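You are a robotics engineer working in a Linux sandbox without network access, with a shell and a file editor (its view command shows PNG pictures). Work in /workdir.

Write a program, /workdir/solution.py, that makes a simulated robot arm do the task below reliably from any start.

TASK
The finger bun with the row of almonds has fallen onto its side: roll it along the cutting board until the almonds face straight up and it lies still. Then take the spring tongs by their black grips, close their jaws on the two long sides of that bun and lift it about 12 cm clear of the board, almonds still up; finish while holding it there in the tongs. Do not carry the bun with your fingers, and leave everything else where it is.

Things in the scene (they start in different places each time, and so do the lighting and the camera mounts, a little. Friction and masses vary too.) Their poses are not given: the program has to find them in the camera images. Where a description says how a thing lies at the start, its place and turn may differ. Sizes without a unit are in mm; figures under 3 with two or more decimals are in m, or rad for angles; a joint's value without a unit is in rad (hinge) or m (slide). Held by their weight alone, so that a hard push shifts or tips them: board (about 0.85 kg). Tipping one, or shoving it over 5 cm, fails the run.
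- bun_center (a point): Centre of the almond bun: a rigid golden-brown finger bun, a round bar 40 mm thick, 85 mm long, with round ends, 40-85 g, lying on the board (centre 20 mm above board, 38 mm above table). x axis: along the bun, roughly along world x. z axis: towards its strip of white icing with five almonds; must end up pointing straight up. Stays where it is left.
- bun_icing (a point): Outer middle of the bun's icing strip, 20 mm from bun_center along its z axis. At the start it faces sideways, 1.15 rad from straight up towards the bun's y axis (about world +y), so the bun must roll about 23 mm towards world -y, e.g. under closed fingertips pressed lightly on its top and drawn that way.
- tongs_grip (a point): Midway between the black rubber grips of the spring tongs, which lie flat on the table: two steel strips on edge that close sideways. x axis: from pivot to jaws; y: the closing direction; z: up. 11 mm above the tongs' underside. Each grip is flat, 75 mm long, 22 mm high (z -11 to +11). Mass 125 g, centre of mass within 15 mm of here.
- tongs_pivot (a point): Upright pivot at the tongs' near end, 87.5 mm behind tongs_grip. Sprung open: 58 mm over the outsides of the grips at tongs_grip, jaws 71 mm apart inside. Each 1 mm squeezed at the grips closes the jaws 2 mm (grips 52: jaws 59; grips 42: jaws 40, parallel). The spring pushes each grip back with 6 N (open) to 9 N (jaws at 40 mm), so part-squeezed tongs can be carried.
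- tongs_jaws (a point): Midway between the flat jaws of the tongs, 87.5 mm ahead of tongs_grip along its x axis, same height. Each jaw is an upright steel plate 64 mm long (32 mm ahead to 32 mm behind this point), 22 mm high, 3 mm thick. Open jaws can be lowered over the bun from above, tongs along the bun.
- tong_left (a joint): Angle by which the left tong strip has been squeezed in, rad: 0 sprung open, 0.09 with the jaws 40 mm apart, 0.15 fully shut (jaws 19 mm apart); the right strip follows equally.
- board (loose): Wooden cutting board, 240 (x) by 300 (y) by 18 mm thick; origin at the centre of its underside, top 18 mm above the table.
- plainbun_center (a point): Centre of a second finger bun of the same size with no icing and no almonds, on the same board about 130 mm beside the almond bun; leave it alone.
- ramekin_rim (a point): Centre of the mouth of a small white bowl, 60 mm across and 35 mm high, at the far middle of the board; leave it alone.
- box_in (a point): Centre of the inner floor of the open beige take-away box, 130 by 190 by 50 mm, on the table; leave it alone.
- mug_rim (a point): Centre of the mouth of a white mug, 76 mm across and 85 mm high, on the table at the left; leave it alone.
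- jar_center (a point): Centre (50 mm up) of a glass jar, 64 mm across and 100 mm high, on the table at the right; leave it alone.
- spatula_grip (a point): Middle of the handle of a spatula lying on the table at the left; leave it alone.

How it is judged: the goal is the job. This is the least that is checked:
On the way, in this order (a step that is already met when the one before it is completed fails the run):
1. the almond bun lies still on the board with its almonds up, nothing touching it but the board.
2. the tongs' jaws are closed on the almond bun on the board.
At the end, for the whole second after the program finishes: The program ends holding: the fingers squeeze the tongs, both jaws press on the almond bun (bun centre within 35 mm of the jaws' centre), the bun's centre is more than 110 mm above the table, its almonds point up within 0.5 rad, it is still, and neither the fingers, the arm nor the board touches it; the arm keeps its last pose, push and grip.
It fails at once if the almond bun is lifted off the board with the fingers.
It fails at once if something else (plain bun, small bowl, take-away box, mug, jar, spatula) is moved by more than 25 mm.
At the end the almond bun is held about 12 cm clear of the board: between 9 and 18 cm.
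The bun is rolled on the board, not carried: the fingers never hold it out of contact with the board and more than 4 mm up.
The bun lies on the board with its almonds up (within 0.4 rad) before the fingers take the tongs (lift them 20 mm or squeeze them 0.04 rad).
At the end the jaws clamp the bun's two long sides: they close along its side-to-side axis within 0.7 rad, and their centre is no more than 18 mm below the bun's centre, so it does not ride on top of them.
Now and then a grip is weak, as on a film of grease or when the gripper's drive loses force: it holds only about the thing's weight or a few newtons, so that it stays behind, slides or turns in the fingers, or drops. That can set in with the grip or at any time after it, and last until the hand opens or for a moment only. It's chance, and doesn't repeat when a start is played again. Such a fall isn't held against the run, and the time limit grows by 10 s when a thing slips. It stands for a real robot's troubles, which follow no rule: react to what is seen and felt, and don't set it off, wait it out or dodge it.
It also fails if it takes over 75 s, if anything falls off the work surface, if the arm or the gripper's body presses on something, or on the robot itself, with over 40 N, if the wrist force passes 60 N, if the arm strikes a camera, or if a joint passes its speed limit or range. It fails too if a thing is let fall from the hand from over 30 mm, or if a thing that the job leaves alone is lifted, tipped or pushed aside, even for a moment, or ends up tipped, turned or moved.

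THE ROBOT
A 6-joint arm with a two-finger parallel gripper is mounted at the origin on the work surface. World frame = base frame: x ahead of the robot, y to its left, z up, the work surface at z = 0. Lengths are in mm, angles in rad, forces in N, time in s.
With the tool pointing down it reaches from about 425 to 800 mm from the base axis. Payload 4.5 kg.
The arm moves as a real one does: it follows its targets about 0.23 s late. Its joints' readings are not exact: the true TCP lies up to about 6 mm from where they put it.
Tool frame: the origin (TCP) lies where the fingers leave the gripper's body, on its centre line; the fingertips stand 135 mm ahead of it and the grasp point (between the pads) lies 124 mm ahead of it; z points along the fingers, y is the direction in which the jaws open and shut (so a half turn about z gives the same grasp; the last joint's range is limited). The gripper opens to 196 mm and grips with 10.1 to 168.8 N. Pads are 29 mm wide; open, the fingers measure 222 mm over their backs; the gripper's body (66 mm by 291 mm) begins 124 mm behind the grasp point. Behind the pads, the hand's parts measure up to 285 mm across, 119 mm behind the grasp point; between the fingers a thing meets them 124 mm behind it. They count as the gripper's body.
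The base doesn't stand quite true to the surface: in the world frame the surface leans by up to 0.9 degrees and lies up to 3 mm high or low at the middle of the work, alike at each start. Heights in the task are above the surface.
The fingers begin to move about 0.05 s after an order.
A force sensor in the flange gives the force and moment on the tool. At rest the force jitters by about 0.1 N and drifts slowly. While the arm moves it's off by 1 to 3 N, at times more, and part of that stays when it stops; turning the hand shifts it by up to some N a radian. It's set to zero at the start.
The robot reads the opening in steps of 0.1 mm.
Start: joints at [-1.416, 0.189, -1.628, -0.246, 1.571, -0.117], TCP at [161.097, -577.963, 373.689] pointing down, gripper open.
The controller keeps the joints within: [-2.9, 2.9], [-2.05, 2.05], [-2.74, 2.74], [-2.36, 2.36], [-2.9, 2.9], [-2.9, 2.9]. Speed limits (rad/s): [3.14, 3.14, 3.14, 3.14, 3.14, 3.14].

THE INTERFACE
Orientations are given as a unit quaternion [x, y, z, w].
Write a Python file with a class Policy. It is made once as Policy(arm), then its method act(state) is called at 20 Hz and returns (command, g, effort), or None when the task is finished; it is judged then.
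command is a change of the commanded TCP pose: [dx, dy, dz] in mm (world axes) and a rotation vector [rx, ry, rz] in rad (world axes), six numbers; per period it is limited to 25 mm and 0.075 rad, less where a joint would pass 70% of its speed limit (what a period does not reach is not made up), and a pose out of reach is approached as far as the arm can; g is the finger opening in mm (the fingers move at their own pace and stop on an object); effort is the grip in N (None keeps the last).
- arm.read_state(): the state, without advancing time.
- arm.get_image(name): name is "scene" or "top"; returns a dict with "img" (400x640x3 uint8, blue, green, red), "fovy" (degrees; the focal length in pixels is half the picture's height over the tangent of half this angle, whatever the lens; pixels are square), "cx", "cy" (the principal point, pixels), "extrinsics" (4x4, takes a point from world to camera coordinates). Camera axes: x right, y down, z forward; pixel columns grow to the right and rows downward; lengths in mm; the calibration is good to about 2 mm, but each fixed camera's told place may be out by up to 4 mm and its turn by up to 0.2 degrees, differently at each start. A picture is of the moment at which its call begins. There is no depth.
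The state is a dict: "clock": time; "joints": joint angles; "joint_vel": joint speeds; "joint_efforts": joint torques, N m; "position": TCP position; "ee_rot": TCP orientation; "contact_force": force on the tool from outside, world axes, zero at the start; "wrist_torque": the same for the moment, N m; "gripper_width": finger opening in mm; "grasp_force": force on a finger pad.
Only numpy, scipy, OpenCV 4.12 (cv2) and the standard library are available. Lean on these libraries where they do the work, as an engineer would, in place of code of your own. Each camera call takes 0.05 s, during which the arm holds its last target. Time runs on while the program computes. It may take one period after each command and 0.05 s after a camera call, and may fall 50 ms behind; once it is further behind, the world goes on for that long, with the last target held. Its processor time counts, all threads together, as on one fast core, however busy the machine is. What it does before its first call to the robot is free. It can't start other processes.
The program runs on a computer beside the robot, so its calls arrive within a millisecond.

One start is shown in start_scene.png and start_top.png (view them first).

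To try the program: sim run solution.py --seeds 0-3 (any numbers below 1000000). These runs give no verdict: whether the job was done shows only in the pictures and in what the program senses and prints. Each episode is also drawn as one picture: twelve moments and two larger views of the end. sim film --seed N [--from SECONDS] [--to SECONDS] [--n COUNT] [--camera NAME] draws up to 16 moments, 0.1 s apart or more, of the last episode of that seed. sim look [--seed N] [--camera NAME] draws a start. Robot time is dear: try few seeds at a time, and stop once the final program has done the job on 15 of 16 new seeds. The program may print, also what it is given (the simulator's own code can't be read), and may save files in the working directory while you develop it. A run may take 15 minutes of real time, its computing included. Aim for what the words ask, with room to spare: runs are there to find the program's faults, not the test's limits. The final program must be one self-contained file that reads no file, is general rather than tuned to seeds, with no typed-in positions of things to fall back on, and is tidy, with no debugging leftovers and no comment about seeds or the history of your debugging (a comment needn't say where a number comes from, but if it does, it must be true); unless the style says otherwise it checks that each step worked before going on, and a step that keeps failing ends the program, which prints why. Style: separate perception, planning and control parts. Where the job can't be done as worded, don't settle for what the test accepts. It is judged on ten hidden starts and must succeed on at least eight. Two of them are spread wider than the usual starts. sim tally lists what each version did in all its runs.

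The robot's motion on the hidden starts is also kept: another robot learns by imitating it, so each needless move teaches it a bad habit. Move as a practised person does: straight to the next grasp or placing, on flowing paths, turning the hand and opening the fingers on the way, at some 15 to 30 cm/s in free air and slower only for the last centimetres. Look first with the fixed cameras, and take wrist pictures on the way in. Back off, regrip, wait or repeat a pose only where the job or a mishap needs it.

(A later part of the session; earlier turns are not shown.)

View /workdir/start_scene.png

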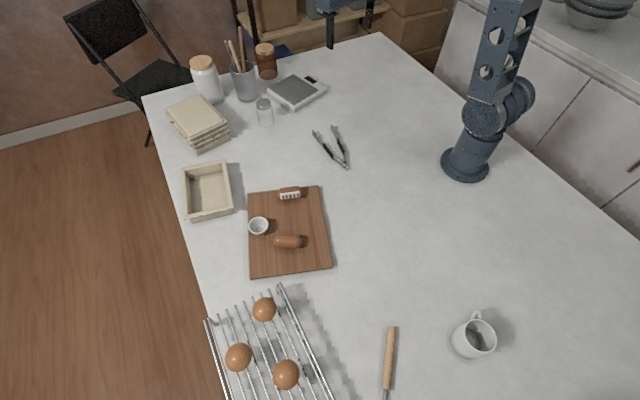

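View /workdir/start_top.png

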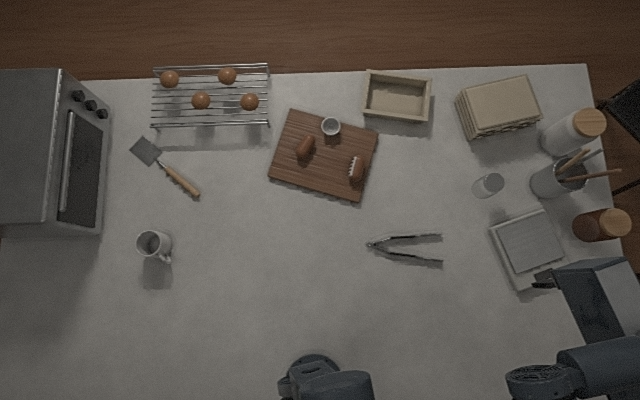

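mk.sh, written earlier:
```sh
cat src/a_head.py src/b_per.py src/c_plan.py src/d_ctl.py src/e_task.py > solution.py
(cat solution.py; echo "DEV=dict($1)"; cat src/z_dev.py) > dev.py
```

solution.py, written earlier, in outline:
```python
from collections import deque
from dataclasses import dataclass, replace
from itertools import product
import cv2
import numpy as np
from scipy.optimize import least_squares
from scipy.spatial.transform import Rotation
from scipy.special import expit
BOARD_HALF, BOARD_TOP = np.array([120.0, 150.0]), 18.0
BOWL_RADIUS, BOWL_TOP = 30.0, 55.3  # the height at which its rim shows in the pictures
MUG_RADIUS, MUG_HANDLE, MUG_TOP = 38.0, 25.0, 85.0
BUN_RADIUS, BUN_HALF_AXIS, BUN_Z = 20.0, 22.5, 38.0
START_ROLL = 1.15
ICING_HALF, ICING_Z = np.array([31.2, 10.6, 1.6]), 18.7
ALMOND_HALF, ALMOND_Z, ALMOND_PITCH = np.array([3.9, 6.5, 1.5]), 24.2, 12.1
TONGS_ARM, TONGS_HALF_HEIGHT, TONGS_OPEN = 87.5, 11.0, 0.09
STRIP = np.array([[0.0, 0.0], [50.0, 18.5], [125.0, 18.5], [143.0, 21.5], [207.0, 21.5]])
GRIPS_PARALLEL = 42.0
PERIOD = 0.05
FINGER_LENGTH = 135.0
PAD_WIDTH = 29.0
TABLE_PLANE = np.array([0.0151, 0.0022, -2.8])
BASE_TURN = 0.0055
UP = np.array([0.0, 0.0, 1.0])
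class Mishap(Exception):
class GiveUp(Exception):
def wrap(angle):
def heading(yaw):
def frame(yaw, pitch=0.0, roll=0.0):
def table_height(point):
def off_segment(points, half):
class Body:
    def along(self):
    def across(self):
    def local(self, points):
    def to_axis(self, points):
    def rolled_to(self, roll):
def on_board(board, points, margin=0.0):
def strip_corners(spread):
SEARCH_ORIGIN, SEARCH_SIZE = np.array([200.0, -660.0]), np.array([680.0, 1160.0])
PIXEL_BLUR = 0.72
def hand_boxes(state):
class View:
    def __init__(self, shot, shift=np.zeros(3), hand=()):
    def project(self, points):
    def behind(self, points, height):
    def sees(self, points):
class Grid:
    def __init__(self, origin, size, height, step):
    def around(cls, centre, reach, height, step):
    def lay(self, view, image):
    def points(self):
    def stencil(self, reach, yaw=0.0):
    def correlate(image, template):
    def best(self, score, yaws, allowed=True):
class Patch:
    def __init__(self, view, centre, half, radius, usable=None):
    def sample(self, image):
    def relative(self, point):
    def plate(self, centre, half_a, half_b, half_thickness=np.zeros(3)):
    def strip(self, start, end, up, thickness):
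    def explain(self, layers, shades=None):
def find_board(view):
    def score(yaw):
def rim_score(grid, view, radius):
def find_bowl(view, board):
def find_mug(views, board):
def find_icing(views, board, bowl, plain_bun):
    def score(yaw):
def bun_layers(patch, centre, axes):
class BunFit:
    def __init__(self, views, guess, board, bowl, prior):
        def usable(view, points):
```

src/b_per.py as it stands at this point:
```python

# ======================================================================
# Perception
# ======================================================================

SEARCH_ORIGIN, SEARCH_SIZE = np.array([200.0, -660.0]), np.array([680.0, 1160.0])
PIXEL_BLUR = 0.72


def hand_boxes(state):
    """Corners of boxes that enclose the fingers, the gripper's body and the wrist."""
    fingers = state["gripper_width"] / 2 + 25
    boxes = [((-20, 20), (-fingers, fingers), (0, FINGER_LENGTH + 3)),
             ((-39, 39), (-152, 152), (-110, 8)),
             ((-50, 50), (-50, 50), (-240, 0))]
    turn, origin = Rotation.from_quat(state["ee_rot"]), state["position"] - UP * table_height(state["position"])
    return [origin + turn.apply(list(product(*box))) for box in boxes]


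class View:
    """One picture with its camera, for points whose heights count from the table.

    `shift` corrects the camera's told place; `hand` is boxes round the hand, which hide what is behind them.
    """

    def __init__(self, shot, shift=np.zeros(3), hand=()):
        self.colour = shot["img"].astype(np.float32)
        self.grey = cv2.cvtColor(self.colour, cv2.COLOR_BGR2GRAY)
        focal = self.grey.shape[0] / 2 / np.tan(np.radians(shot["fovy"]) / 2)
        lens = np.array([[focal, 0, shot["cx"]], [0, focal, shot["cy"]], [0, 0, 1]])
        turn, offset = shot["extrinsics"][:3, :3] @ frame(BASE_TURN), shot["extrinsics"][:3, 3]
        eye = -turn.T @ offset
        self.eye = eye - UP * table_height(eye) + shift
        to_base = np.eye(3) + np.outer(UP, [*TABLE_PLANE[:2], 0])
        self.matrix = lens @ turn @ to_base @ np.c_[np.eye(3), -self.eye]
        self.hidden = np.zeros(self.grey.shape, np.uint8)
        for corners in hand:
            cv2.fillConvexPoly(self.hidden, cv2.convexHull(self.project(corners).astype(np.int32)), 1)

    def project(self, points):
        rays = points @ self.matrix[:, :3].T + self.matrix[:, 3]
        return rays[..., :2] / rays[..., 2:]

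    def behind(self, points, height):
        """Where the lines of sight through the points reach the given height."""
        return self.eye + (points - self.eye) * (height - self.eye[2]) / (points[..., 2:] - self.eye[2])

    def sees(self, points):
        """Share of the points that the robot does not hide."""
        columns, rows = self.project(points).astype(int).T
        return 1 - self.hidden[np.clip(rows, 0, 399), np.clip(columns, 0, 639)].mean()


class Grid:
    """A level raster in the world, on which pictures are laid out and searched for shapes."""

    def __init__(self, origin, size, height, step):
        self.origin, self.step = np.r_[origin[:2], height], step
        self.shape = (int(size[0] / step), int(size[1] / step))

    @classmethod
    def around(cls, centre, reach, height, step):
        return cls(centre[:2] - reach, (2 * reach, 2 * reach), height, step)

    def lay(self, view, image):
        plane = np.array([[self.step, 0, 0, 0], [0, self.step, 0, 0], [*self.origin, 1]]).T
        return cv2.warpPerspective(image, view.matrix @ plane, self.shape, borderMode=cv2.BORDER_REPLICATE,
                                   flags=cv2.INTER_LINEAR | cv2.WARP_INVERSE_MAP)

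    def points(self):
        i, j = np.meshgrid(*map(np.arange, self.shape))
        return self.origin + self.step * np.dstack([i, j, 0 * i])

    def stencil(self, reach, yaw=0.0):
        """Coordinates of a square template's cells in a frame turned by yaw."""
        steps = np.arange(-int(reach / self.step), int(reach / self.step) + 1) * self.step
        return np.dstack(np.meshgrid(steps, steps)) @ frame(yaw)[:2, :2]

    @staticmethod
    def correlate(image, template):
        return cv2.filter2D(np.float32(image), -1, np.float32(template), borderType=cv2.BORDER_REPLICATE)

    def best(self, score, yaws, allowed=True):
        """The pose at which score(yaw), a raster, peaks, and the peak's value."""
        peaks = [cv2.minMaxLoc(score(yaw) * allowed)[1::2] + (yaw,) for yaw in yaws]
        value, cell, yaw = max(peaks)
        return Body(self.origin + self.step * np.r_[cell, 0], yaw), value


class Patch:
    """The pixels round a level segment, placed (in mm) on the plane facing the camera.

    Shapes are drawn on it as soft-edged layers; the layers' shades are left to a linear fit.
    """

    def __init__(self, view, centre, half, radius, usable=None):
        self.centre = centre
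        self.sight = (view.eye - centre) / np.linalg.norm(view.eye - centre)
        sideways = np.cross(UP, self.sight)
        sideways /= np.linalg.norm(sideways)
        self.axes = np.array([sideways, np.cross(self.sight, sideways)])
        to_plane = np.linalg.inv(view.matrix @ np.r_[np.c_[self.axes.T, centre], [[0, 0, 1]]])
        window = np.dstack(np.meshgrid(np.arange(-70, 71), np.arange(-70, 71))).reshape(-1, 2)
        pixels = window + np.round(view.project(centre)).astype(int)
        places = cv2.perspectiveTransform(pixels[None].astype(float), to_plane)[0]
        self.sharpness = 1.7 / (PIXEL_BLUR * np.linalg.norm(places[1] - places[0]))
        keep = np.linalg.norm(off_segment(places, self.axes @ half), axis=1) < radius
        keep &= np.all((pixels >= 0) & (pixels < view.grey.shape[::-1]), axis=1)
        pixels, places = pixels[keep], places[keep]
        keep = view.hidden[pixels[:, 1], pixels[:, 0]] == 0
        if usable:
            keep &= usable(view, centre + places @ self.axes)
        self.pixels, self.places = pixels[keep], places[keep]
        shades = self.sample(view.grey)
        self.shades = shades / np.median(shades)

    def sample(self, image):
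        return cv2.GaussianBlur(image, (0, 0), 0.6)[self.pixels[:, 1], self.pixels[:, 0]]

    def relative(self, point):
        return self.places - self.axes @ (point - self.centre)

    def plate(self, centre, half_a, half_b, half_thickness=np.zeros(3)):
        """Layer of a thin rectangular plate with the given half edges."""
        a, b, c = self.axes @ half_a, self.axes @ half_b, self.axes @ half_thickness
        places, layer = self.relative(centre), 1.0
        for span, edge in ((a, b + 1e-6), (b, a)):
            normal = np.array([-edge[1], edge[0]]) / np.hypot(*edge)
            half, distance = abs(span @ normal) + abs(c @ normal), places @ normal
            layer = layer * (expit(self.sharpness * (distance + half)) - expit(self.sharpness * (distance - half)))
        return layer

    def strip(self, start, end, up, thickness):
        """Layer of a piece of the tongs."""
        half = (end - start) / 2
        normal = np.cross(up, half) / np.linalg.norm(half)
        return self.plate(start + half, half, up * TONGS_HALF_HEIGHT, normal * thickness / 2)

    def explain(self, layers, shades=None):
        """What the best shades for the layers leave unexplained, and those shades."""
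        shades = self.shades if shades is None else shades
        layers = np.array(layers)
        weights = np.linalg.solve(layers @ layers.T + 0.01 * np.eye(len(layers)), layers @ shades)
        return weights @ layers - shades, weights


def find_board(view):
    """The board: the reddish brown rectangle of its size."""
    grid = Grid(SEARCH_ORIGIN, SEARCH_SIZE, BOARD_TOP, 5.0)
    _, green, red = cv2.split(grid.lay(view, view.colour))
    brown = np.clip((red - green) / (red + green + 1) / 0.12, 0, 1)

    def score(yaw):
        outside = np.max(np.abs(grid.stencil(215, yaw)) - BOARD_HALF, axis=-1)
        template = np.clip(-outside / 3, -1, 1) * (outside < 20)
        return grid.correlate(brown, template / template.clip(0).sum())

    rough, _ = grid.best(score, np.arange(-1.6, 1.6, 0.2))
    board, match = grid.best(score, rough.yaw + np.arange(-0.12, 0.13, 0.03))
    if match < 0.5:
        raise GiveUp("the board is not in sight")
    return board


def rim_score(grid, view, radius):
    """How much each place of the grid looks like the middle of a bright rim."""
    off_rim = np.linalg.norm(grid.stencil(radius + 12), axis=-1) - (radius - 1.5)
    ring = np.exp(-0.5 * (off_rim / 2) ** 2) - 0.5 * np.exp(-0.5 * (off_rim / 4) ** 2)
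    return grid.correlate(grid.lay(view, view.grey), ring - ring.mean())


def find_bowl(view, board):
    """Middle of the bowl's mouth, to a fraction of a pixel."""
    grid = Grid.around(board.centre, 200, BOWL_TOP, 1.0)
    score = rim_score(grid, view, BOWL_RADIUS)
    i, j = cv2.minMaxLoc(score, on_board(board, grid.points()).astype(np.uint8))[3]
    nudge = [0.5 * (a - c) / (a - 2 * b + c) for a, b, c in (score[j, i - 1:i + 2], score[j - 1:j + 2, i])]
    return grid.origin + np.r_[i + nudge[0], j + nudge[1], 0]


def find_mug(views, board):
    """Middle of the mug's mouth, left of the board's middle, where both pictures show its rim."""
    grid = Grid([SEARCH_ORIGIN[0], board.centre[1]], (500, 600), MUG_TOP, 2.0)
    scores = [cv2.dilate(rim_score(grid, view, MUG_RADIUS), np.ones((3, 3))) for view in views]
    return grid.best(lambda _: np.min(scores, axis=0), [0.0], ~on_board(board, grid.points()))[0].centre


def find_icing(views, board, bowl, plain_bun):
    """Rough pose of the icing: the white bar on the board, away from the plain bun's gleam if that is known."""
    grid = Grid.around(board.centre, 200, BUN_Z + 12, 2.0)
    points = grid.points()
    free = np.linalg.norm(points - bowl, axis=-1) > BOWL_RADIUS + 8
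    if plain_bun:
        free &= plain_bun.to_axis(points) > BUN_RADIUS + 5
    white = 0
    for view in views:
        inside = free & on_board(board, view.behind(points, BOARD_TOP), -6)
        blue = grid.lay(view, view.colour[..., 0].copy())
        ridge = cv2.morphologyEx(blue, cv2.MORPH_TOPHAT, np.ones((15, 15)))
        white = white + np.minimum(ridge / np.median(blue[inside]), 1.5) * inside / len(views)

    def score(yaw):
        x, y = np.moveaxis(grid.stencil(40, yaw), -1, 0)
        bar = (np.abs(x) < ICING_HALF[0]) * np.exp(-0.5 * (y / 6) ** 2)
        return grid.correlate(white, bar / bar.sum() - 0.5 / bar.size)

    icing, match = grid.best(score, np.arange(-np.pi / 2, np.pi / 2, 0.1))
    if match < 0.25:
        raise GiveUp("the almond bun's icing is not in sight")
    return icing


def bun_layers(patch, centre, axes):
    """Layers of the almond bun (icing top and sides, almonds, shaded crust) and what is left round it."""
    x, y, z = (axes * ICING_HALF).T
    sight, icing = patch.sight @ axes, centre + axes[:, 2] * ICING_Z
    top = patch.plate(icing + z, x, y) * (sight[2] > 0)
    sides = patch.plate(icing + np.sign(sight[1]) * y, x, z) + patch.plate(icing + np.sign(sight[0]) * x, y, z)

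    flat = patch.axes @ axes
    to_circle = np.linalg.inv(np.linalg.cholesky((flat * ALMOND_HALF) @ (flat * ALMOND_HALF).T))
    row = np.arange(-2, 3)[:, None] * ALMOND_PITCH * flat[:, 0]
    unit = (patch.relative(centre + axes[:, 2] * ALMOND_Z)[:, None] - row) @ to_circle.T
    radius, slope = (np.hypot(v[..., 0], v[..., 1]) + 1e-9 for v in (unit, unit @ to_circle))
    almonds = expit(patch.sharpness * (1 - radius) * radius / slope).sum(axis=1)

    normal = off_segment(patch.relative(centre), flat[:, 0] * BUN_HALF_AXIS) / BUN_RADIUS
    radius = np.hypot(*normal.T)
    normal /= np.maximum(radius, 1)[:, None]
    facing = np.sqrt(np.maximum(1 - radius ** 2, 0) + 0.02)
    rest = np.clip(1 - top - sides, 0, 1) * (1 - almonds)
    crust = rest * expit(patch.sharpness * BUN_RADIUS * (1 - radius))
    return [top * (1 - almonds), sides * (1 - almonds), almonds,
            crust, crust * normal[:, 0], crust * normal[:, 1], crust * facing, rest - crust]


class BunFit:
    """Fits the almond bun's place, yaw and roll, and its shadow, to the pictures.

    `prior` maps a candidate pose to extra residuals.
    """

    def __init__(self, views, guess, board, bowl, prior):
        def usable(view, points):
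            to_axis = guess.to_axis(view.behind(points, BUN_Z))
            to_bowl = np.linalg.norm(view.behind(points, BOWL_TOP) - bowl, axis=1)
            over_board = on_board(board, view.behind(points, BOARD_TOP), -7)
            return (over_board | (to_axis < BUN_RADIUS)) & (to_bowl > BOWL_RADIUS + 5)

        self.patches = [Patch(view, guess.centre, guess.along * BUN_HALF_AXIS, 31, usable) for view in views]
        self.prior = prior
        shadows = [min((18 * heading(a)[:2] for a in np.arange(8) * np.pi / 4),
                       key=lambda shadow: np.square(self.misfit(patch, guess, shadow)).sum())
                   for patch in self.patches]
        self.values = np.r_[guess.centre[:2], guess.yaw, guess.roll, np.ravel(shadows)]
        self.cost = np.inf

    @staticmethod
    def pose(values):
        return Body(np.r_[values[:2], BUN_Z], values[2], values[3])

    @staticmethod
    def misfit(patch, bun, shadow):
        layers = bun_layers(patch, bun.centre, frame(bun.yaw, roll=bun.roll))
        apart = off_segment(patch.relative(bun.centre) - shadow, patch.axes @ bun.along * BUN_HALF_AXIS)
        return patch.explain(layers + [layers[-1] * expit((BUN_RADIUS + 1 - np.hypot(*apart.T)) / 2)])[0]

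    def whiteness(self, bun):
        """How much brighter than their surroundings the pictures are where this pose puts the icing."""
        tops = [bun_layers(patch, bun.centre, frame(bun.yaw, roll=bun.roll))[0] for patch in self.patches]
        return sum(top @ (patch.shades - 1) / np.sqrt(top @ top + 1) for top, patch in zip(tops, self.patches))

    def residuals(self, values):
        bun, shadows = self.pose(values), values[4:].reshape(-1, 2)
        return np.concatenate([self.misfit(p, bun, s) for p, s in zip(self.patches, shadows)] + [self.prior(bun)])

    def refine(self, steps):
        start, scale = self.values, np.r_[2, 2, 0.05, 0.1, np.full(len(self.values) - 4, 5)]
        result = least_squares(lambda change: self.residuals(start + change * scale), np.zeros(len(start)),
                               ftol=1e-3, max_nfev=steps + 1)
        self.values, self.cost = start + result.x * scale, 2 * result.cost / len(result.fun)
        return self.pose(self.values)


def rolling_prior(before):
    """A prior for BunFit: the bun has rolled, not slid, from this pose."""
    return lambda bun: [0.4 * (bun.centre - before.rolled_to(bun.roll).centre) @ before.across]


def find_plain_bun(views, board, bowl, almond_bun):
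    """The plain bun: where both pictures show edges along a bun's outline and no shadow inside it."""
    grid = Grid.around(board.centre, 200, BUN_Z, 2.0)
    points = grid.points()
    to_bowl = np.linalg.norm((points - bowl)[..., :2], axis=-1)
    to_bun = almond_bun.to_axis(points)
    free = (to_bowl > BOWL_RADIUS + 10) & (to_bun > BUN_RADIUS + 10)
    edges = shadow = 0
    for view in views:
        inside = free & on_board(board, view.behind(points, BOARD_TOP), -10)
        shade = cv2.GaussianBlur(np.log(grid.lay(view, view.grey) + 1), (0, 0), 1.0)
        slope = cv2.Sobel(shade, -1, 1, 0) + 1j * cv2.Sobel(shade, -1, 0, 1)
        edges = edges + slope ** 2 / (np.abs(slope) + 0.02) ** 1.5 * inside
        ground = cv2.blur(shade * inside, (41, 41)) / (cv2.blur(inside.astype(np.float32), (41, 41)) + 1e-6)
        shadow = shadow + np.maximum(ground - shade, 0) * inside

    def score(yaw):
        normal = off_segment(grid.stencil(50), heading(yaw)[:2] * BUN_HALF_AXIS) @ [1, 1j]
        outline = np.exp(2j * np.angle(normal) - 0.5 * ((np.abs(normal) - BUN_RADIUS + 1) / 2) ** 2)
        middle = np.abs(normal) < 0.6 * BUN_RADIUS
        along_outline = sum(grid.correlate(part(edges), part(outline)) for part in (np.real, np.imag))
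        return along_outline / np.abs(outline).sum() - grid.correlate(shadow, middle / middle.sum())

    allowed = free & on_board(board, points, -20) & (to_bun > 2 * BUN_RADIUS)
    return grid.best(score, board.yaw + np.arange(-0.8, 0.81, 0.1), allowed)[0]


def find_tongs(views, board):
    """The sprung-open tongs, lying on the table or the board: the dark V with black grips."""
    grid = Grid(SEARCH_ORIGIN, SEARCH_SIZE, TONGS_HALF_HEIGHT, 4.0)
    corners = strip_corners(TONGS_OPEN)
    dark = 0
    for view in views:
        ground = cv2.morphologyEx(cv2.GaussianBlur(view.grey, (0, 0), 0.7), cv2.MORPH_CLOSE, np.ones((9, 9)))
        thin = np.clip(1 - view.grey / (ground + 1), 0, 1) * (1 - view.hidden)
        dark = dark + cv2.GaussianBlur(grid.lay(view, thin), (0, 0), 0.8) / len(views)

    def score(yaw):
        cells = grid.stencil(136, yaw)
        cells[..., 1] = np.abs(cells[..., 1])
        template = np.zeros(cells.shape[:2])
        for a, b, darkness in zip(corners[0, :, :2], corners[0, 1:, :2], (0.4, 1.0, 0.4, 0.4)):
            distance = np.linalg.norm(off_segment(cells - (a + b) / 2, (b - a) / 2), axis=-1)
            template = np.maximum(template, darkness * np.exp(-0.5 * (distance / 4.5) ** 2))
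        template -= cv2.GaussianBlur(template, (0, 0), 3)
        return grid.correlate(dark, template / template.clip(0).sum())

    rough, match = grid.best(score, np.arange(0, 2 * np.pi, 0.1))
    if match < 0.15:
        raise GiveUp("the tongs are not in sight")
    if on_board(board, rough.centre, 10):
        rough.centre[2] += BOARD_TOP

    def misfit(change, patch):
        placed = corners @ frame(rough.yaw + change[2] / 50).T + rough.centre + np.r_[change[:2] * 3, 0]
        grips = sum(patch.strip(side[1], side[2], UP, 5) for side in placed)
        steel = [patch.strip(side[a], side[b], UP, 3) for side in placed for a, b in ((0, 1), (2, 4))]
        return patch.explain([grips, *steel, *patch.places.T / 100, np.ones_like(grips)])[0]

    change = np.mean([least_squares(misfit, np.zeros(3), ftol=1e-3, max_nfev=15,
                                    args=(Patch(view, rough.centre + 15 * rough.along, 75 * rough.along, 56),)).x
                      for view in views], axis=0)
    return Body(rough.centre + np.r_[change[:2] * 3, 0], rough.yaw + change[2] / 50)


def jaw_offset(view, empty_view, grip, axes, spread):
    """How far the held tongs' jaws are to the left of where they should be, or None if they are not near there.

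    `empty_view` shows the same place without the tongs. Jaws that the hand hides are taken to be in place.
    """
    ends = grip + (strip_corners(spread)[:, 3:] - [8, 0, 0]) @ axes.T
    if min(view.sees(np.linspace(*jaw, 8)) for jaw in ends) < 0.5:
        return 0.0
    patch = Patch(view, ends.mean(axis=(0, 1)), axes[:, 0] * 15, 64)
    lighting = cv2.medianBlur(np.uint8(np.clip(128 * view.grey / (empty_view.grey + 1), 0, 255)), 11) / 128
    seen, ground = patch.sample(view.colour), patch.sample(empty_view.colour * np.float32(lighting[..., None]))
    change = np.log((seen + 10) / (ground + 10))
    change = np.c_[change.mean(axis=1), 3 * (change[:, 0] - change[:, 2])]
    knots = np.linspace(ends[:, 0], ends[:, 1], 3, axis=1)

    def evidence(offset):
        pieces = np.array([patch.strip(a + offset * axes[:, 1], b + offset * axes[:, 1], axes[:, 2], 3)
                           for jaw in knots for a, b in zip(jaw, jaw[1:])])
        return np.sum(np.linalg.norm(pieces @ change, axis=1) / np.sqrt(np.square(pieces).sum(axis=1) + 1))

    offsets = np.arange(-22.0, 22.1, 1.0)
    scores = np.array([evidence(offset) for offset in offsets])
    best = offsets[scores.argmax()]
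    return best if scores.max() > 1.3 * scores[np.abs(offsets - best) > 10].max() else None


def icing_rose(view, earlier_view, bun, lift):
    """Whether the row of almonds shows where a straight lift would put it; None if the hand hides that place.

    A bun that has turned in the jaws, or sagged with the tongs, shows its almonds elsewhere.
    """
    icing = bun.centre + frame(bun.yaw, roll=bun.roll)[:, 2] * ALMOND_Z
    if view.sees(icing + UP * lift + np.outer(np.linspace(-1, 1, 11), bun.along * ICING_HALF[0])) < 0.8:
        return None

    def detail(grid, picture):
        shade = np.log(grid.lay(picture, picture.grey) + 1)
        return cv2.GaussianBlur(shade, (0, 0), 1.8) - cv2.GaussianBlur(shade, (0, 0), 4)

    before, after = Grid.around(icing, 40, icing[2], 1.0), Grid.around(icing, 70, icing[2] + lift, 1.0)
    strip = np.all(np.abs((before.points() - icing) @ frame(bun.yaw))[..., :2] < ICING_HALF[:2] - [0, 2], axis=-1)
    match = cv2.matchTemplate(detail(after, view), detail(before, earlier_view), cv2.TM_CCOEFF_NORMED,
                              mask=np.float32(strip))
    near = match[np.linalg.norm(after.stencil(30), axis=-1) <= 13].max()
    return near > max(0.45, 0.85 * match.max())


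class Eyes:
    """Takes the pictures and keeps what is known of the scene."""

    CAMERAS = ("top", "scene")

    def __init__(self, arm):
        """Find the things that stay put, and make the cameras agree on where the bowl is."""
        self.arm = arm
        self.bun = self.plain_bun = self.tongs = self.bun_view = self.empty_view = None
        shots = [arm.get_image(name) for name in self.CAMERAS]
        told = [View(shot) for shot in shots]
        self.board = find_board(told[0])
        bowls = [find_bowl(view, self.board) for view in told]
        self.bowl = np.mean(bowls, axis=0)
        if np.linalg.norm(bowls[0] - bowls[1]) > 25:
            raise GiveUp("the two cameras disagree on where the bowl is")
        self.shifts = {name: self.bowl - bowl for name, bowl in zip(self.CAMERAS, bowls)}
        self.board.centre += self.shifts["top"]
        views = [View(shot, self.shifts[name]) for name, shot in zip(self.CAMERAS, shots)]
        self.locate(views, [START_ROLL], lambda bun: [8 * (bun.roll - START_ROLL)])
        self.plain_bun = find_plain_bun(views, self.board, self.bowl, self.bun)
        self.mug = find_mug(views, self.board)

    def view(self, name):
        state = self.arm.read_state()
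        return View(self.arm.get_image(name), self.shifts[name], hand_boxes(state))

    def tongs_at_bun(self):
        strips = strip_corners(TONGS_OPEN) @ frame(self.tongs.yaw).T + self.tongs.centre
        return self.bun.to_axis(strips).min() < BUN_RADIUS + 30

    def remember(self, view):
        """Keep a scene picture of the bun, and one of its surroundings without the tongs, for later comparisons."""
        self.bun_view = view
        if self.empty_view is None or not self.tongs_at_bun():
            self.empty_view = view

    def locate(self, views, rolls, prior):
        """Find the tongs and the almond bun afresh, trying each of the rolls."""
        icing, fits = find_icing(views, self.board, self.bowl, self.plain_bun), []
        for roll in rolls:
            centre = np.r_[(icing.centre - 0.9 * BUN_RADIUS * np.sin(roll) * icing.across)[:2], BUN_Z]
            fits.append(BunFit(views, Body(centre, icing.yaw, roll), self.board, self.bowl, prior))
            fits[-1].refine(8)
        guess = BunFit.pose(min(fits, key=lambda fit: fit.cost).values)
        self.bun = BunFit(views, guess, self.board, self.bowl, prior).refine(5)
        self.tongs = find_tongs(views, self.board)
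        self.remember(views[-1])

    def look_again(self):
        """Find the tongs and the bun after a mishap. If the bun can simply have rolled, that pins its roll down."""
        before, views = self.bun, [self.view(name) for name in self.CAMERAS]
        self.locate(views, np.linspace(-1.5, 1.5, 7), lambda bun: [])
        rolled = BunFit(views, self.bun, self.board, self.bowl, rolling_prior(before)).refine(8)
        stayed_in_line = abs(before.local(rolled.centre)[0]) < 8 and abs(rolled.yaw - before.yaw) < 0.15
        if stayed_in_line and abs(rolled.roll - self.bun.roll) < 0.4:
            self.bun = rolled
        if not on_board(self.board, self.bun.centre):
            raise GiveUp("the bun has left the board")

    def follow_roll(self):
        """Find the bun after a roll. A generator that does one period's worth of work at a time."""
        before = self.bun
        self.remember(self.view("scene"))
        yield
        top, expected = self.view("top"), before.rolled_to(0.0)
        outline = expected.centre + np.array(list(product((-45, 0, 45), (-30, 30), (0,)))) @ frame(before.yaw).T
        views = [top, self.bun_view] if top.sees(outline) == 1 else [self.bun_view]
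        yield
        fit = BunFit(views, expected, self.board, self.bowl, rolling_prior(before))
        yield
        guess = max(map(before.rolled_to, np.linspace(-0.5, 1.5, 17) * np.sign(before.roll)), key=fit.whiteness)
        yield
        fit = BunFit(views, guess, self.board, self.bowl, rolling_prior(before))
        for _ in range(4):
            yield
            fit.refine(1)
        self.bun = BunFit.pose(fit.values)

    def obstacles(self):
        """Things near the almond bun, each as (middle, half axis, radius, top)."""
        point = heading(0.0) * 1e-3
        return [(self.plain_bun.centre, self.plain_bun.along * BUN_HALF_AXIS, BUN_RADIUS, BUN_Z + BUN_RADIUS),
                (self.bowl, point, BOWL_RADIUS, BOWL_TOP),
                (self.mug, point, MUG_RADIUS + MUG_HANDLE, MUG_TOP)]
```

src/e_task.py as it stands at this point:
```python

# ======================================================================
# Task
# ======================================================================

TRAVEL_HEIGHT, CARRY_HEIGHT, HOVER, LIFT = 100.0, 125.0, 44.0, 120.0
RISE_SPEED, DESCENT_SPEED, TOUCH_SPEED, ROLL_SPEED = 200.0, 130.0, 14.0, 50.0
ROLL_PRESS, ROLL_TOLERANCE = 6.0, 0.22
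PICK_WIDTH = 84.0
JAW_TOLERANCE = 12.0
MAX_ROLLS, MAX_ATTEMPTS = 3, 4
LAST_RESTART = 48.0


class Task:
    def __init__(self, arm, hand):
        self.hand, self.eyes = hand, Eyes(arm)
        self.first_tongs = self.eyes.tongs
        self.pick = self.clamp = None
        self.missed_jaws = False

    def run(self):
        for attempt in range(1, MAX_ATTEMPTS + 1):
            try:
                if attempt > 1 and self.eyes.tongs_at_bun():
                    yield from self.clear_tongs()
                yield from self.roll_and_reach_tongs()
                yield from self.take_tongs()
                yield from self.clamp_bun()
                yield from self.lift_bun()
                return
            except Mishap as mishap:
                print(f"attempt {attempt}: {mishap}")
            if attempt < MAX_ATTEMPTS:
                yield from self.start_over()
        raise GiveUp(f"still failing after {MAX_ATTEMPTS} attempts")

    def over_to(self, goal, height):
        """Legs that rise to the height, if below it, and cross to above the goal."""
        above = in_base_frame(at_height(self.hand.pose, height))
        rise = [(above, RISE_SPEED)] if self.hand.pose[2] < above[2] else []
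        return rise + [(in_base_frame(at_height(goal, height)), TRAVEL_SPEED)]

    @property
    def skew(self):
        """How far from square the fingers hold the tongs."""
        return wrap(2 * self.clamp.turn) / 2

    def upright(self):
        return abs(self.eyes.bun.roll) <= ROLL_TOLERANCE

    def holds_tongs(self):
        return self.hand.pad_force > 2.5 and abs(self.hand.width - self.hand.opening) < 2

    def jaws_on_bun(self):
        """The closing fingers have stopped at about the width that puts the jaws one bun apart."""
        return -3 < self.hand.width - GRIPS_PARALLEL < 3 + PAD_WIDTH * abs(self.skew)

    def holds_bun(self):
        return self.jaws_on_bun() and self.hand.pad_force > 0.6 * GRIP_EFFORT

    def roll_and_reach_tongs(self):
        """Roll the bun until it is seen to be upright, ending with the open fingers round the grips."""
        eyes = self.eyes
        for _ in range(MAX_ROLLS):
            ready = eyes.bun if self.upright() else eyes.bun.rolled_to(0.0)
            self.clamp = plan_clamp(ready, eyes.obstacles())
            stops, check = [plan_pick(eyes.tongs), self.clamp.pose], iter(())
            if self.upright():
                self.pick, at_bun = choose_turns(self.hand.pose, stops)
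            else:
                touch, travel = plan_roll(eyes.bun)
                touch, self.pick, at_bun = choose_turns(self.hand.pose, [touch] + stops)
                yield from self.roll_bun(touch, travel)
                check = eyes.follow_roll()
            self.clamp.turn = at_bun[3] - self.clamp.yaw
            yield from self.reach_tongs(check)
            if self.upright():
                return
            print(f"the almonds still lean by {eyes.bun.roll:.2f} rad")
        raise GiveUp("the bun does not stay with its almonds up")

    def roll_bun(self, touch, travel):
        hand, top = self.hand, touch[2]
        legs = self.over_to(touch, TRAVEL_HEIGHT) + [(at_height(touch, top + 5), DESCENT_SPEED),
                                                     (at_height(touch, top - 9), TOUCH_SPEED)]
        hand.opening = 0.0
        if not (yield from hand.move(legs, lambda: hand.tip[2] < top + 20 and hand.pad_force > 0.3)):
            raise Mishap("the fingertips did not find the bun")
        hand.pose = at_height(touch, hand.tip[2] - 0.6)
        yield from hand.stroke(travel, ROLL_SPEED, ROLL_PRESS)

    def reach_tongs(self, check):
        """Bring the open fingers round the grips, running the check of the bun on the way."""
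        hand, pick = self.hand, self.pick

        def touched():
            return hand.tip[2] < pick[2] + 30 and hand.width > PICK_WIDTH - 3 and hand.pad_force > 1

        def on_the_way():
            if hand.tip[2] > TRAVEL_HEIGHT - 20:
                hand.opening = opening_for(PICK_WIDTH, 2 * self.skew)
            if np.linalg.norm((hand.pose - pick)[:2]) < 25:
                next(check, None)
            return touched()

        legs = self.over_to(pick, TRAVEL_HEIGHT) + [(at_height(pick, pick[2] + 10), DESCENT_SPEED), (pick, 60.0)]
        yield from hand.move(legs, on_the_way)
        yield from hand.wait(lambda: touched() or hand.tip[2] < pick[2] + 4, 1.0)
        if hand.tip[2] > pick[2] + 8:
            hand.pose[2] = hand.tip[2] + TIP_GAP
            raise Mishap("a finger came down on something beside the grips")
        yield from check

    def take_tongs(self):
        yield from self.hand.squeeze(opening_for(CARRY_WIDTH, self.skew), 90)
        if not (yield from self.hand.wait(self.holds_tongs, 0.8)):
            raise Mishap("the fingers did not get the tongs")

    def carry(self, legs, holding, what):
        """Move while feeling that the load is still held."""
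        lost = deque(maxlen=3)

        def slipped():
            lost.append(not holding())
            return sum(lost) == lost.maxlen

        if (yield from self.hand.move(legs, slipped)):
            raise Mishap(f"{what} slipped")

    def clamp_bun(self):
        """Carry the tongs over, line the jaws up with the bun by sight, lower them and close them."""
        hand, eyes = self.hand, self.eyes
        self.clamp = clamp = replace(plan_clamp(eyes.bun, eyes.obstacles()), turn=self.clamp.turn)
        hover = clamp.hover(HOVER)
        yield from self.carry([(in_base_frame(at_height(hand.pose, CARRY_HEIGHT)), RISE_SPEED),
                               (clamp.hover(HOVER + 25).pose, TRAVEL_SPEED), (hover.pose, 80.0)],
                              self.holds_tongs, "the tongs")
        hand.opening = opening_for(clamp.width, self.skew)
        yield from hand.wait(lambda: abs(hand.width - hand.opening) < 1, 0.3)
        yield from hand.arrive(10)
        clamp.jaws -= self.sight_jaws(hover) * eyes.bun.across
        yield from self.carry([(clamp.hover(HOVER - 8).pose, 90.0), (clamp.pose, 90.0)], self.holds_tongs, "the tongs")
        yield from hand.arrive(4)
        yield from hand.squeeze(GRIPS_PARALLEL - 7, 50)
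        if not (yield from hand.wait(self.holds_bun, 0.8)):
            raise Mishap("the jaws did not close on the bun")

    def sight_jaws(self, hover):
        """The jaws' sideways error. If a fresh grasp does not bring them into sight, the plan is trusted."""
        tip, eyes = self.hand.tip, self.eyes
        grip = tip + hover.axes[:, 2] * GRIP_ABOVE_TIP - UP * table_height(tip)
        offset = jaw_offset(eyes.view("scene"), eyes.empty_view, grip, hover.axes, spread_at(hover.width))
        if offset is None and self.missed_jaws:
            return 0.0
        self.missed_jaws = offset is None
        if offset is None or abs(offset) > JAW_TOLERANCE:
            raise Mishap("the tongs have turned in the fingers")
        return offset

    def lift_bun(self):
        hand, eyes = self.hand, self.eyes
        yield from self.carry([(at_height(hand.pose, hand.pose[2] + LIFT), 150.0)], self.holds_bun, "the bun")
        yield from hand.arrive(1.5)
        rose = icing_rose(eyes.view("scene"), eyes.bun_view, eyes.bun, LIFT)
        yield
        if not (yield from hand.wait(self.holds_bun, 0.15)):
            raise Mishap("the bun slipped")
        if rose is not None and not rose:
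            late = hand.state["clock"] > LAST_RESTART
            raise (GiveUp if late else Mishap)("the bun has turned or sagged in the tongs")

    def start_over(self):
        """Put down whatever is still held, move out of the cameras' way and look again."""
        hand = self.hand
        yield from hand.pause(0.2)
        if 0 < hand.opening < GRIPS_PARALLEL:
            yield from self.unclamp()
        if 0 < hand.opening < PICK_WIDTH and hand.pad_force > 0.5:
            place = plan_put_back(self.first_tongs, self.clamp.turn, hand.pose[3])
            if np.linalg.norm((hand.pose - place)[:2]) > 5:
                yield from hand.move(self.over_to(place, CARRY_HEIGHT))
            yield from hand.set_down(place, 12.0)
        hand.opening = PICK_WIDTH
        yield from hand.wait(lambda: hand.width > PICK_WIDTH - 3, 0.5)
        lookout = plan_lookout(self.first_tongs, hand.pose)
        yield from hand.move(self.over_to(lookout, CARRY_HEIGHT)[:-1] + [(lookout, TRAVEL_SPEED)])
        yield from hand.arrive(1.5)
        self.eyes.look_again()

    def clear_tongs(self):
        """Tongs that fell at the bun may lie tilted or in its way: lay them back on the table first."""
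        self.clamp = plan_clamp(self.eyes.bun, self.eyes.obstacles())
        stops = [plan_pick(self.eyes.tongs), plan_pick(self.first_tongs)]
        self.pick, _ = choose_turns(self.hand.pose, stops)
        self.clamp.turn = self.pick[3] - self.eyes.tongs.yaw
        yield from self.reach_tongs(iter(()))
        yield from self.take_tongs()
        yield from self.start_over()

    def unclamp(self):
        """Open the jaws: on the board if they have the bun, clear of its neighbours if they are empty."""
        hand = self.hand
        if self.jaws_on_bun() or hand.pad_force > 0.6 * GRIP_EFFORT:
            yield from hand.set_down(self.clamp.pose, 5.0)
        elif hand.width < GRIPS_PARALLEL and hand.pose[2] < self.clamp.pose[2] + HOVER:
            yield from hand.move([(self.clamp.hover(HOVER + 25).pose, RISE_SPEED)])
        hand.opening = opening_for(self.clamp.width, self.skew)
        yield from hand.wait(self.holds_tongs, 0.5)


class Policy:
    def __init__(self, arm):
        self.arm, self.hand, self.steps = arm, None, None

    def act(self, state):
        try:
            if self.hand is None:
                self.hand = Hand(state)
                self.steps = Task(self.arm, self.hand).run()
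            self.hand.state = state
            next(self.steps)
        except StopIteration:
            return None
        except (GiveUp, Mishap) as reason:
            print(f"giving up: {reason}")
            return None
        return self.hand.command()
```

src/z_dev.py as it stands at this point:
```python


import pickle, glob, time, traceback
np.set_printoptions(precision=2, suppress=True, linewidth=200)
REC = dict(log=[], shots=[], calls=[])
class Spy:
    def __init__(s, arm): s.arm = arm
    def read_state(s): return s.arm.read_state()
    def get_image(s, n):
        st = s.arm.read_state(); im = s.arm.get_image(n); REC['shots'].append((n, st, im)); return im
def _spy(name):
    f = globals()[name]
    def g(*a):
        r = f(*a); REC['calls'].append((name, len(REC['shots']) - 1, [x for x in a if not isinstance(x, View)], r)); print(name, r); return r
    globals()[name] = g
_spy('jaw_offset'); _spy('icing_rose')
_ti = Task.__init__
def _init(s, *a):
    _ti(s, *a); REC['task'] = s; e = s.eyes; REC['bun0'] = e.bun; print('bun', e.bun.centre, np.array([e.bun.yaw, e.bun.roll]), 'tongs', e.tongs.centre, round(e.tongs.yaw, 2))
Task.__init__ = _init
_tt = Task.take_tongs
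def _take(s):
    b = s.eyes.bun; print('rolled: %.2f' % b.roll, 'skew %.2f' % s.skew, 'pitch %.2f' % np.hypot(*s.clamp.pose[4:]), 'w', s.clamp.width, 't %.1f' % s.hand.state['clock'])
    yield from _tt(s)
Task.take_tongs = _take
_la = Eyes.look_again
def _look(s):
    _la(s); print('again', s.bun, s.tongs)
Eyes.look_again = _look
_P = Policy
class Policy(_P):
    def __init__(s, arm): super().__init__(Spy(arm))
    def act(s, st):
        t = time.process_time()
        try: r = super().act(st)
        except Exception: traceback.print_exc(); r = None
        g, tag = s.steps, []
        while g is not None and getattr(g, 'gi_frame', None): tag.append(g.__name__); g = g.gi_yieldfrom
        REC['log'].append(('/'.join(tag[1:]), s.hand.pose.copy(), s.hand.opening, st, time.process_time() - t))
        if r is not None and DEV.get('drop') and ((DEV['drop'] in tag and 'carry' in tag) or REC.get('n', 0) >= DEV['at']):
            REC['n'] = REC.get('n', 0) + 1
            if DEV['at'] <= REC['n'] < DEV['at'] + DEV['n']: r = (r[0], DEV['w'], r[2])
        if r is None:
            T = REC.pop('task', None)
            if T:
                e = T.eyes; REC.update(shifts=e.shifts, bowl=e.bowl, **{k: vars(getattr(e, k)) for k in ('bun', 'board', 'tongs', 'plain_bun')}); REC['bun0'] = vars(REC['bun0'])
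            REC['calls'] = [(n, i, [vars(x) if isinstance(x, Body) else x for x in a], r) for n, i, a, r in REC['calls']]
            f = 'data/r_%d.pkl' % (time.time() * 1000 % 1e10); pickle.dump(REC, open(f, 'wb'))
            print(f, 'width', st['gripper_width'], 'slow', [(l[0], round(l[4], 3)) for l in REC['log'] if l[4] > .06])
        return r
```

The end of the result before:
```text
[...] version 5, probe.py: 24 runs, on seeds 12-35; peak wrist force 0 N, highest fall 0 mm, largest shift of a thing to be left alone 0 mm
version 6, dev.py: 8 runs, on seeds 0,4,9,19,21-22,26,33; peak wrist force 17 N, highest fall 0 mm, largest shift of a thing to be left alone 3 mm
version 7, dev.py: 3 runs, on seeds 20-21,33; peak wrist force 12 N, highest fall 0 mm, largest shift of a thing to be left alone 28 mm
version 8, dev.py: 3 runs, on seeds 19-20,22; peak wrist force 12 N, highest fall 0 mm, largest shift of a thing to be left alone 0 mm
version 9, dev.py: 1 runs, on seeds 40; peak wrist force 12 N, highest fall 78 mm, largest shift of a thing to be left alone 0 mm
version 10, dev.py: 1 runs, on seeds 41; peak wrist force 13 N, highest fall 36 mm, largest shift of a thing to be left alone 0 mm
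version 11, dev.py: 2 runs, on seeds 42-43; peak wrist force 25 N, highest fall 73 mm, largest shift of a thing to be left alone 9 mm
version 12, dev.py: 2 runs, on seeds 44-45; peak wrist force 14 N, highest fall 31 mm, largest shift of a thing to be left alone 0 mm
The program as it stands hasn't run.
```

```bash
cd /workdir && cat t4.py; ls -t data/r_*.pkl | head -30; cat ov2.py
```

```text
import pickle,sys,glob,numpy as np,cv2
import solution as S
from solution import *
np.set_printoptions(precision=2,suppress=True,linewidth=220)
def shade_layer(p,bun,sh,soft):
    c=bun.centre+np.r_[sh,-20]; q=p.view.behind(p.centre+p.places@p.axes,BOARD_TOP)
    return expit((BUN_RADIUS+1-np.linalg.norm(off_segment(q-c,bun.along*BUN_HALF_AXIS),axis=1))/soft)
def patches(vs,b,e,R):
    def usable(view,points):
        return (on_board(e.board,view.behind(points,BOARD_TOP),-7)|(b.to_axis(view.behind(points,BUN_Z))<20))&(np.linalg.norm(view.behind(points,BOWL_TOP)-e.bowl,axis=1)>35)&(e.plain_bun.to_axis(view.behind(points,BUN_Z))>24)
    ps=[Patch(v,b.centre,b.along*22.5,R,usable) for v in vs]
    for p,v in zip(ps,vs):p.view=v
    return ps
def res(p,b,sh,soft,k=None):
    L=bun_layers(p,b.centre,frame(b.yaw,roll=b.roll));L=L+[L[-1]*shade_layer(p,b,sh,soft),*(L[-1]*p.places.T/50)]
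    return p.explain(L)[0]
out=[]
for f in sorted(glob.glob('data/r_*')):
  r=pickle.load(open(f,'rb'));Sh=r['shots']
  class A:
    def get_image(s,n):s.k+=1;return Sh[s.k-1][2]
    def read_state(s):return Sh[s.k][1]
  a=A();a.k=0;e=Eyes(a);b0=e.bun
  v0=[View(Sh[k][2],e.shifts[Sh[k][0]]) for k in(0,1)];v1=[View(Sh[k][2],e.shifts[Sh[k][0]]) for k in(3,2)]
  for _ in e.follow_roll():pass
  b=e.bun;row=[]
  def starts():
    for d in(-.3,0,.3): yield Body(b.centre-b.across*20*d,b.yaw,b.roll+d)
  Fs=[BunFit(v1,g,e.board,e.bowl,lambda b:[]) for g in starts()];[F.refine(10) for F in Fs];row.append(min(Fs,key=lambda F:F.cost).values[3]-b.roll)
  P0=patches(v0,b0,e,50)
  g=lambda x:np.concatenate([res(p,b0,x[:2],abs(x[2])+.5) for p in P0])
  x=min(([*(R*heading(t)[:2]),2] for t in np.arange(8)*np.pi/4 for R in(10,25)),key=lambda x:(g(x)**2).sum());x=least_squares(g,x,max_nfev=12).x
  for R in(31,45):
    P1=patches(v1,b,e,R)
    h=lambda z:np.concatenate([res(p,BunFit.pose(z),x[:2],abs(x[2])+.5) for p in P1])
    row.append(min((least_squares(h,np.r_[q.centre[:2],q.yaw,q.roll],x_scale=[2,2,.05,.1],max_nfev=10) for q in starts()),key=lambda R:R.cost).x[3]-b.roll)
  out.append(row);print(f[-8:-4],np.array(row),x)
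print(np.mean(out,0),np.std(out,0),np.sqrt(np.mean(np.square(out),0)))
data/r_9220799107.pkl
data/r_9220748548.pkl
data/r_9220435542.pkl
data/r_9220408571.pkl
data/r_9220272747.pkl
data/r_9220218892.pkl
data/r_9220169906.pkl
data/r_9220152684.pkl
data/r_9220135465.pkl
data/r_9219870073.pkl
data/r_9219838065.pkl
data/r_9219820446.pkl
data/r_9219449681.pkl
data/r_9219431832.pkl
data/r_9219411526.pkl
data/r_9219391795.pkl
data/r_9219373162.pkl
data/r_9219353641.pkl
data/r_9219308407.pkl
data/r_9219290461.pkl
import pickle,sys,numpy as np,cv2
from solution import *
T=[]
for f in sys.argv[1:]:
  r=pickle.load(open(f,'rb'))
  for name,k,a,res in r['calls']:
    n,st,im=r['shots'][k];v=View(im,r['shifts'][n]);S=8
    if name=='jaw_offset':
      grip,axes=a[:2];C=strip_corners(a[2])+[0,res or 0,0];c=grip+axes[:,0]*80
      P=np.array([grip+(s[2:]+[0,0,z])@axes.T for s in C for z in(11,-11)]).reshape(-1,3)
    else:
      b=Body(**a[0]);c=b.centre+UP*120;P=c+np.array(list(product((-31,31),(-10.5,10.5),(20,))))@frame(b.yaw,roll=b.roll).T
    u,w=np.round(v.project(c)).astype(int)
    o=cv2.convertScaleAbs(cv2.resize(im['img'][w-24:w+24,u-24:u+24],None,fx=S,fy=S,interpolation=cv2.INTER_CUBIC),alpha=1.2)
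    for q in v.project(P):cv2.circle(o,tuple(((q-[u-24,w-24]+.5)*S).astype(int)),3,(0,255,0),-1)
    cv2.putText(o,'%s %.0fs %s'%(f[-8:-4],st['clock'],res),(5,20),0,.6,(0,0,255),2);T.append(o)
n=int(__import__('os').environ.get('N',5))
while len(T)%n:T.append(T[0]*0)
cv2.imwrite('pics/a.png',np.vstack([np.hstack(T[i:i+n]) for i in range(0,len(T),n)]))
```

```bash
cd /workdir && python3 - <<'E'
import re
p='src/b_per.py'; s=open(p).read()
s=s.replace('''def rolling_prior(before):
    """A prior for BunFit: the bun has rolled, not slid, from this pose."""
    return lambda bun: [0.4 * (bun.centre - before.rolled_to(bun.roll).centre) @ before.across]
''','''def rolling_prior(before):
    """A prior for BunFit: the bun has rolled, not slid, from this pose."""
    return lambda bun: [0.4 * (bun.centre - before.rolled_to(bun.roll).centre) @ before.across]


def set_down_prior(before):
    """A prior for BunFit: the bun has been put back in the same place, whichever way up."""
    return lambda bun: [0.4 * (bun.centre - before.centre) @ before.across]


def no_prior(_before):
    """A prior for BunFit: the bun may have fallen anywhere."""
    return lambda bun: []
''')
s=s.replace('''    def look_again(self):
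        """Find the tongs and the bun after a mishap. If the bun can simply have rolled, that pins its roll down."""
        before, views = self.bun, [self.view(name) for name in self.CAMERAS]
        self.locate(views, np.linspace(-1.5, 1.5, 7), lambda bun: [])
        rolled = BunFit(views, self.bun, self.board, self.bowl, rolling_prior(before)).refine(8)
        stayed_in_line = abs(before.local(rolled.centre)[0]) < 8 and abs(rolled.yaw - before.yaw) < 0.15
        if stayed_in_line and abs(rolled.roll - self.bun.roll) < 0.4:
            self.bun = rolled
''','''    def look_again(self, prior):
        """Find the tongs and the bun after a mishap. If the pictures agree with the prior, it pins the roll down."""
        before, views = self.bun, [self.view(name) for name in self.CAMERAS]
        self.locate(views, np.linspace(-1.5, 1.5, 7), no_prior(before))
        pinned = BunFit(views, self.bun, self.board, self.bowl, prior(before)).refine(8)
        stayed_in_line = abs(before.local(pinned.centre)[0]) < 8 and abs(pinned.yaw - before.yaw) < 0.15
        if stayed_in_line and abs(pinned.roll - self.bun.roll) < 0.4:
            self.bun = pinned
''')
open(p,'w').write(s)
p='src/e_task.py'; s=open(p).read()
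s=s.replace('''        self.missed_jaws = False

''','''        self.bun_prior = rolling_prior
        self.missed_jaws = False

''',1)
s=s.replace('''        eyes = self.eyes
        for _ in range(MAX_ROLLS):''','''        eyes = self.eyes
        self.bun_prior = rolling_prior
        for _ in range(MAX_ROLLS):''')
s=s.replace('''        yield from hand.arrive(4)
''','''        yield from hand.arrive(4)
        self.bun_prior = no_prior
''')
s=s.replace('''        self.eyes.look_again()''','''        yield from hand.pause(0.4)
        self.eyes.look_again(self.bun_prior)''')
s=s.replace('''            yield from hand.set_down(self.clamp.pose, 5.0)
''','''            yield from hand.set_down(self.clamp.pose, 5.0)
            if self.jaws_on_bun():
                self.bun_prior = set_down_prior
''')
open(p,'w').write(s)
p='src/z_dev.py'; s=open(p).read()
s=s.replace("def _look(s):\n    _la(s); print('again',","def _look(s, p):\n    _la(s, p); print('again', p.__name__,")
open(p,'w').write(s)
E
sh mk.sh
cat > t5.py <<'E'
import pickle,glob,numpy as np,cv2
from solution import *
np.set_printoptions(precision=1,suppress=True)
for f in sorted(glob.glob('data/r_*')):
  r=pickle.load(open(f,'rb'))
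  for name,k,a,res in r['calls']:
    if name!='icing_rose' or res is None: continue
    bun=Body(**a[0]);lift=120
    view=View(r['shots'][k][2],r['shifts']['scene'])
    j=[i for i in range(k-1) if r['shots'][i][0]=='scene'][-1]
    ev=View(r['shots'][j][2],r['shifts']['scene'])
    icing = bun.centre + frame(bun.yaw, roll=bun.roll)[:, 2] * ALMOND_Z
    def detail(grid, picture):
        shade = np.log(grid.lay(picture, picture.grey) + 1)
        return cv2.GaussianBlur(shade, (0, 0), 1.8) - cv2.GaussianBlur(shade, (0, 0), 4)
    before, after = Grid.around(icing, 40, icing[2], 1.0), Grid.around(icing, 70, icing[2] + lift, 1.0)
    strip = np.all(np.abs((before.points() - icing) @ frame(bun.yaw))[..., :2] < ICING_HALF[:2] - [0, 2], axis=-1)
    m = cv2.matchTemplate(detail(after, view), detail(before, ev), cv2.TM_CCOEFF_NORMED, mask=np.float32(strip))
    _,v,_,loc=cv2.minMaxLoc(m); d=np.r_[np.array(loc)-30,0]@frame(bun.yaw)
    print(f[-8:-4],k,j,res,'%.2f'%v,d[:2],'roll %.2f'%bun.roll)
E
python3 t5.py
```

```text
0446 5 2 True 0.90 [1.6 5.6] roll 0.02
8065 5 2 True 0.96 [0.7 5. ] roll 0.04
0073 8 6 True 0.90 [1.8 2.6] roll 0.07
2684 5 2 True 0.89 [2.8 5.1] roll 0.06
9906 5 2 True 0.93 [2.8 4.1] roll 0.06
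8892 9 7 True 0.90 [0.8 0.6] roll -0.03
2747 15 12 True 0.92 [ 1.8 -4.7] roll -0.01
8548 10 8 False 0.88 [ 4.9 20.4] roll -0.18
8548 16 13 False 0.83 [ 3.9 15.6] roll 0.02
9107 10 8 False 0.88 [ 4.3 15.5] roll -0.04
9107 16 13 False 0.87 [ 4.2 15.6] roll 0.01
```

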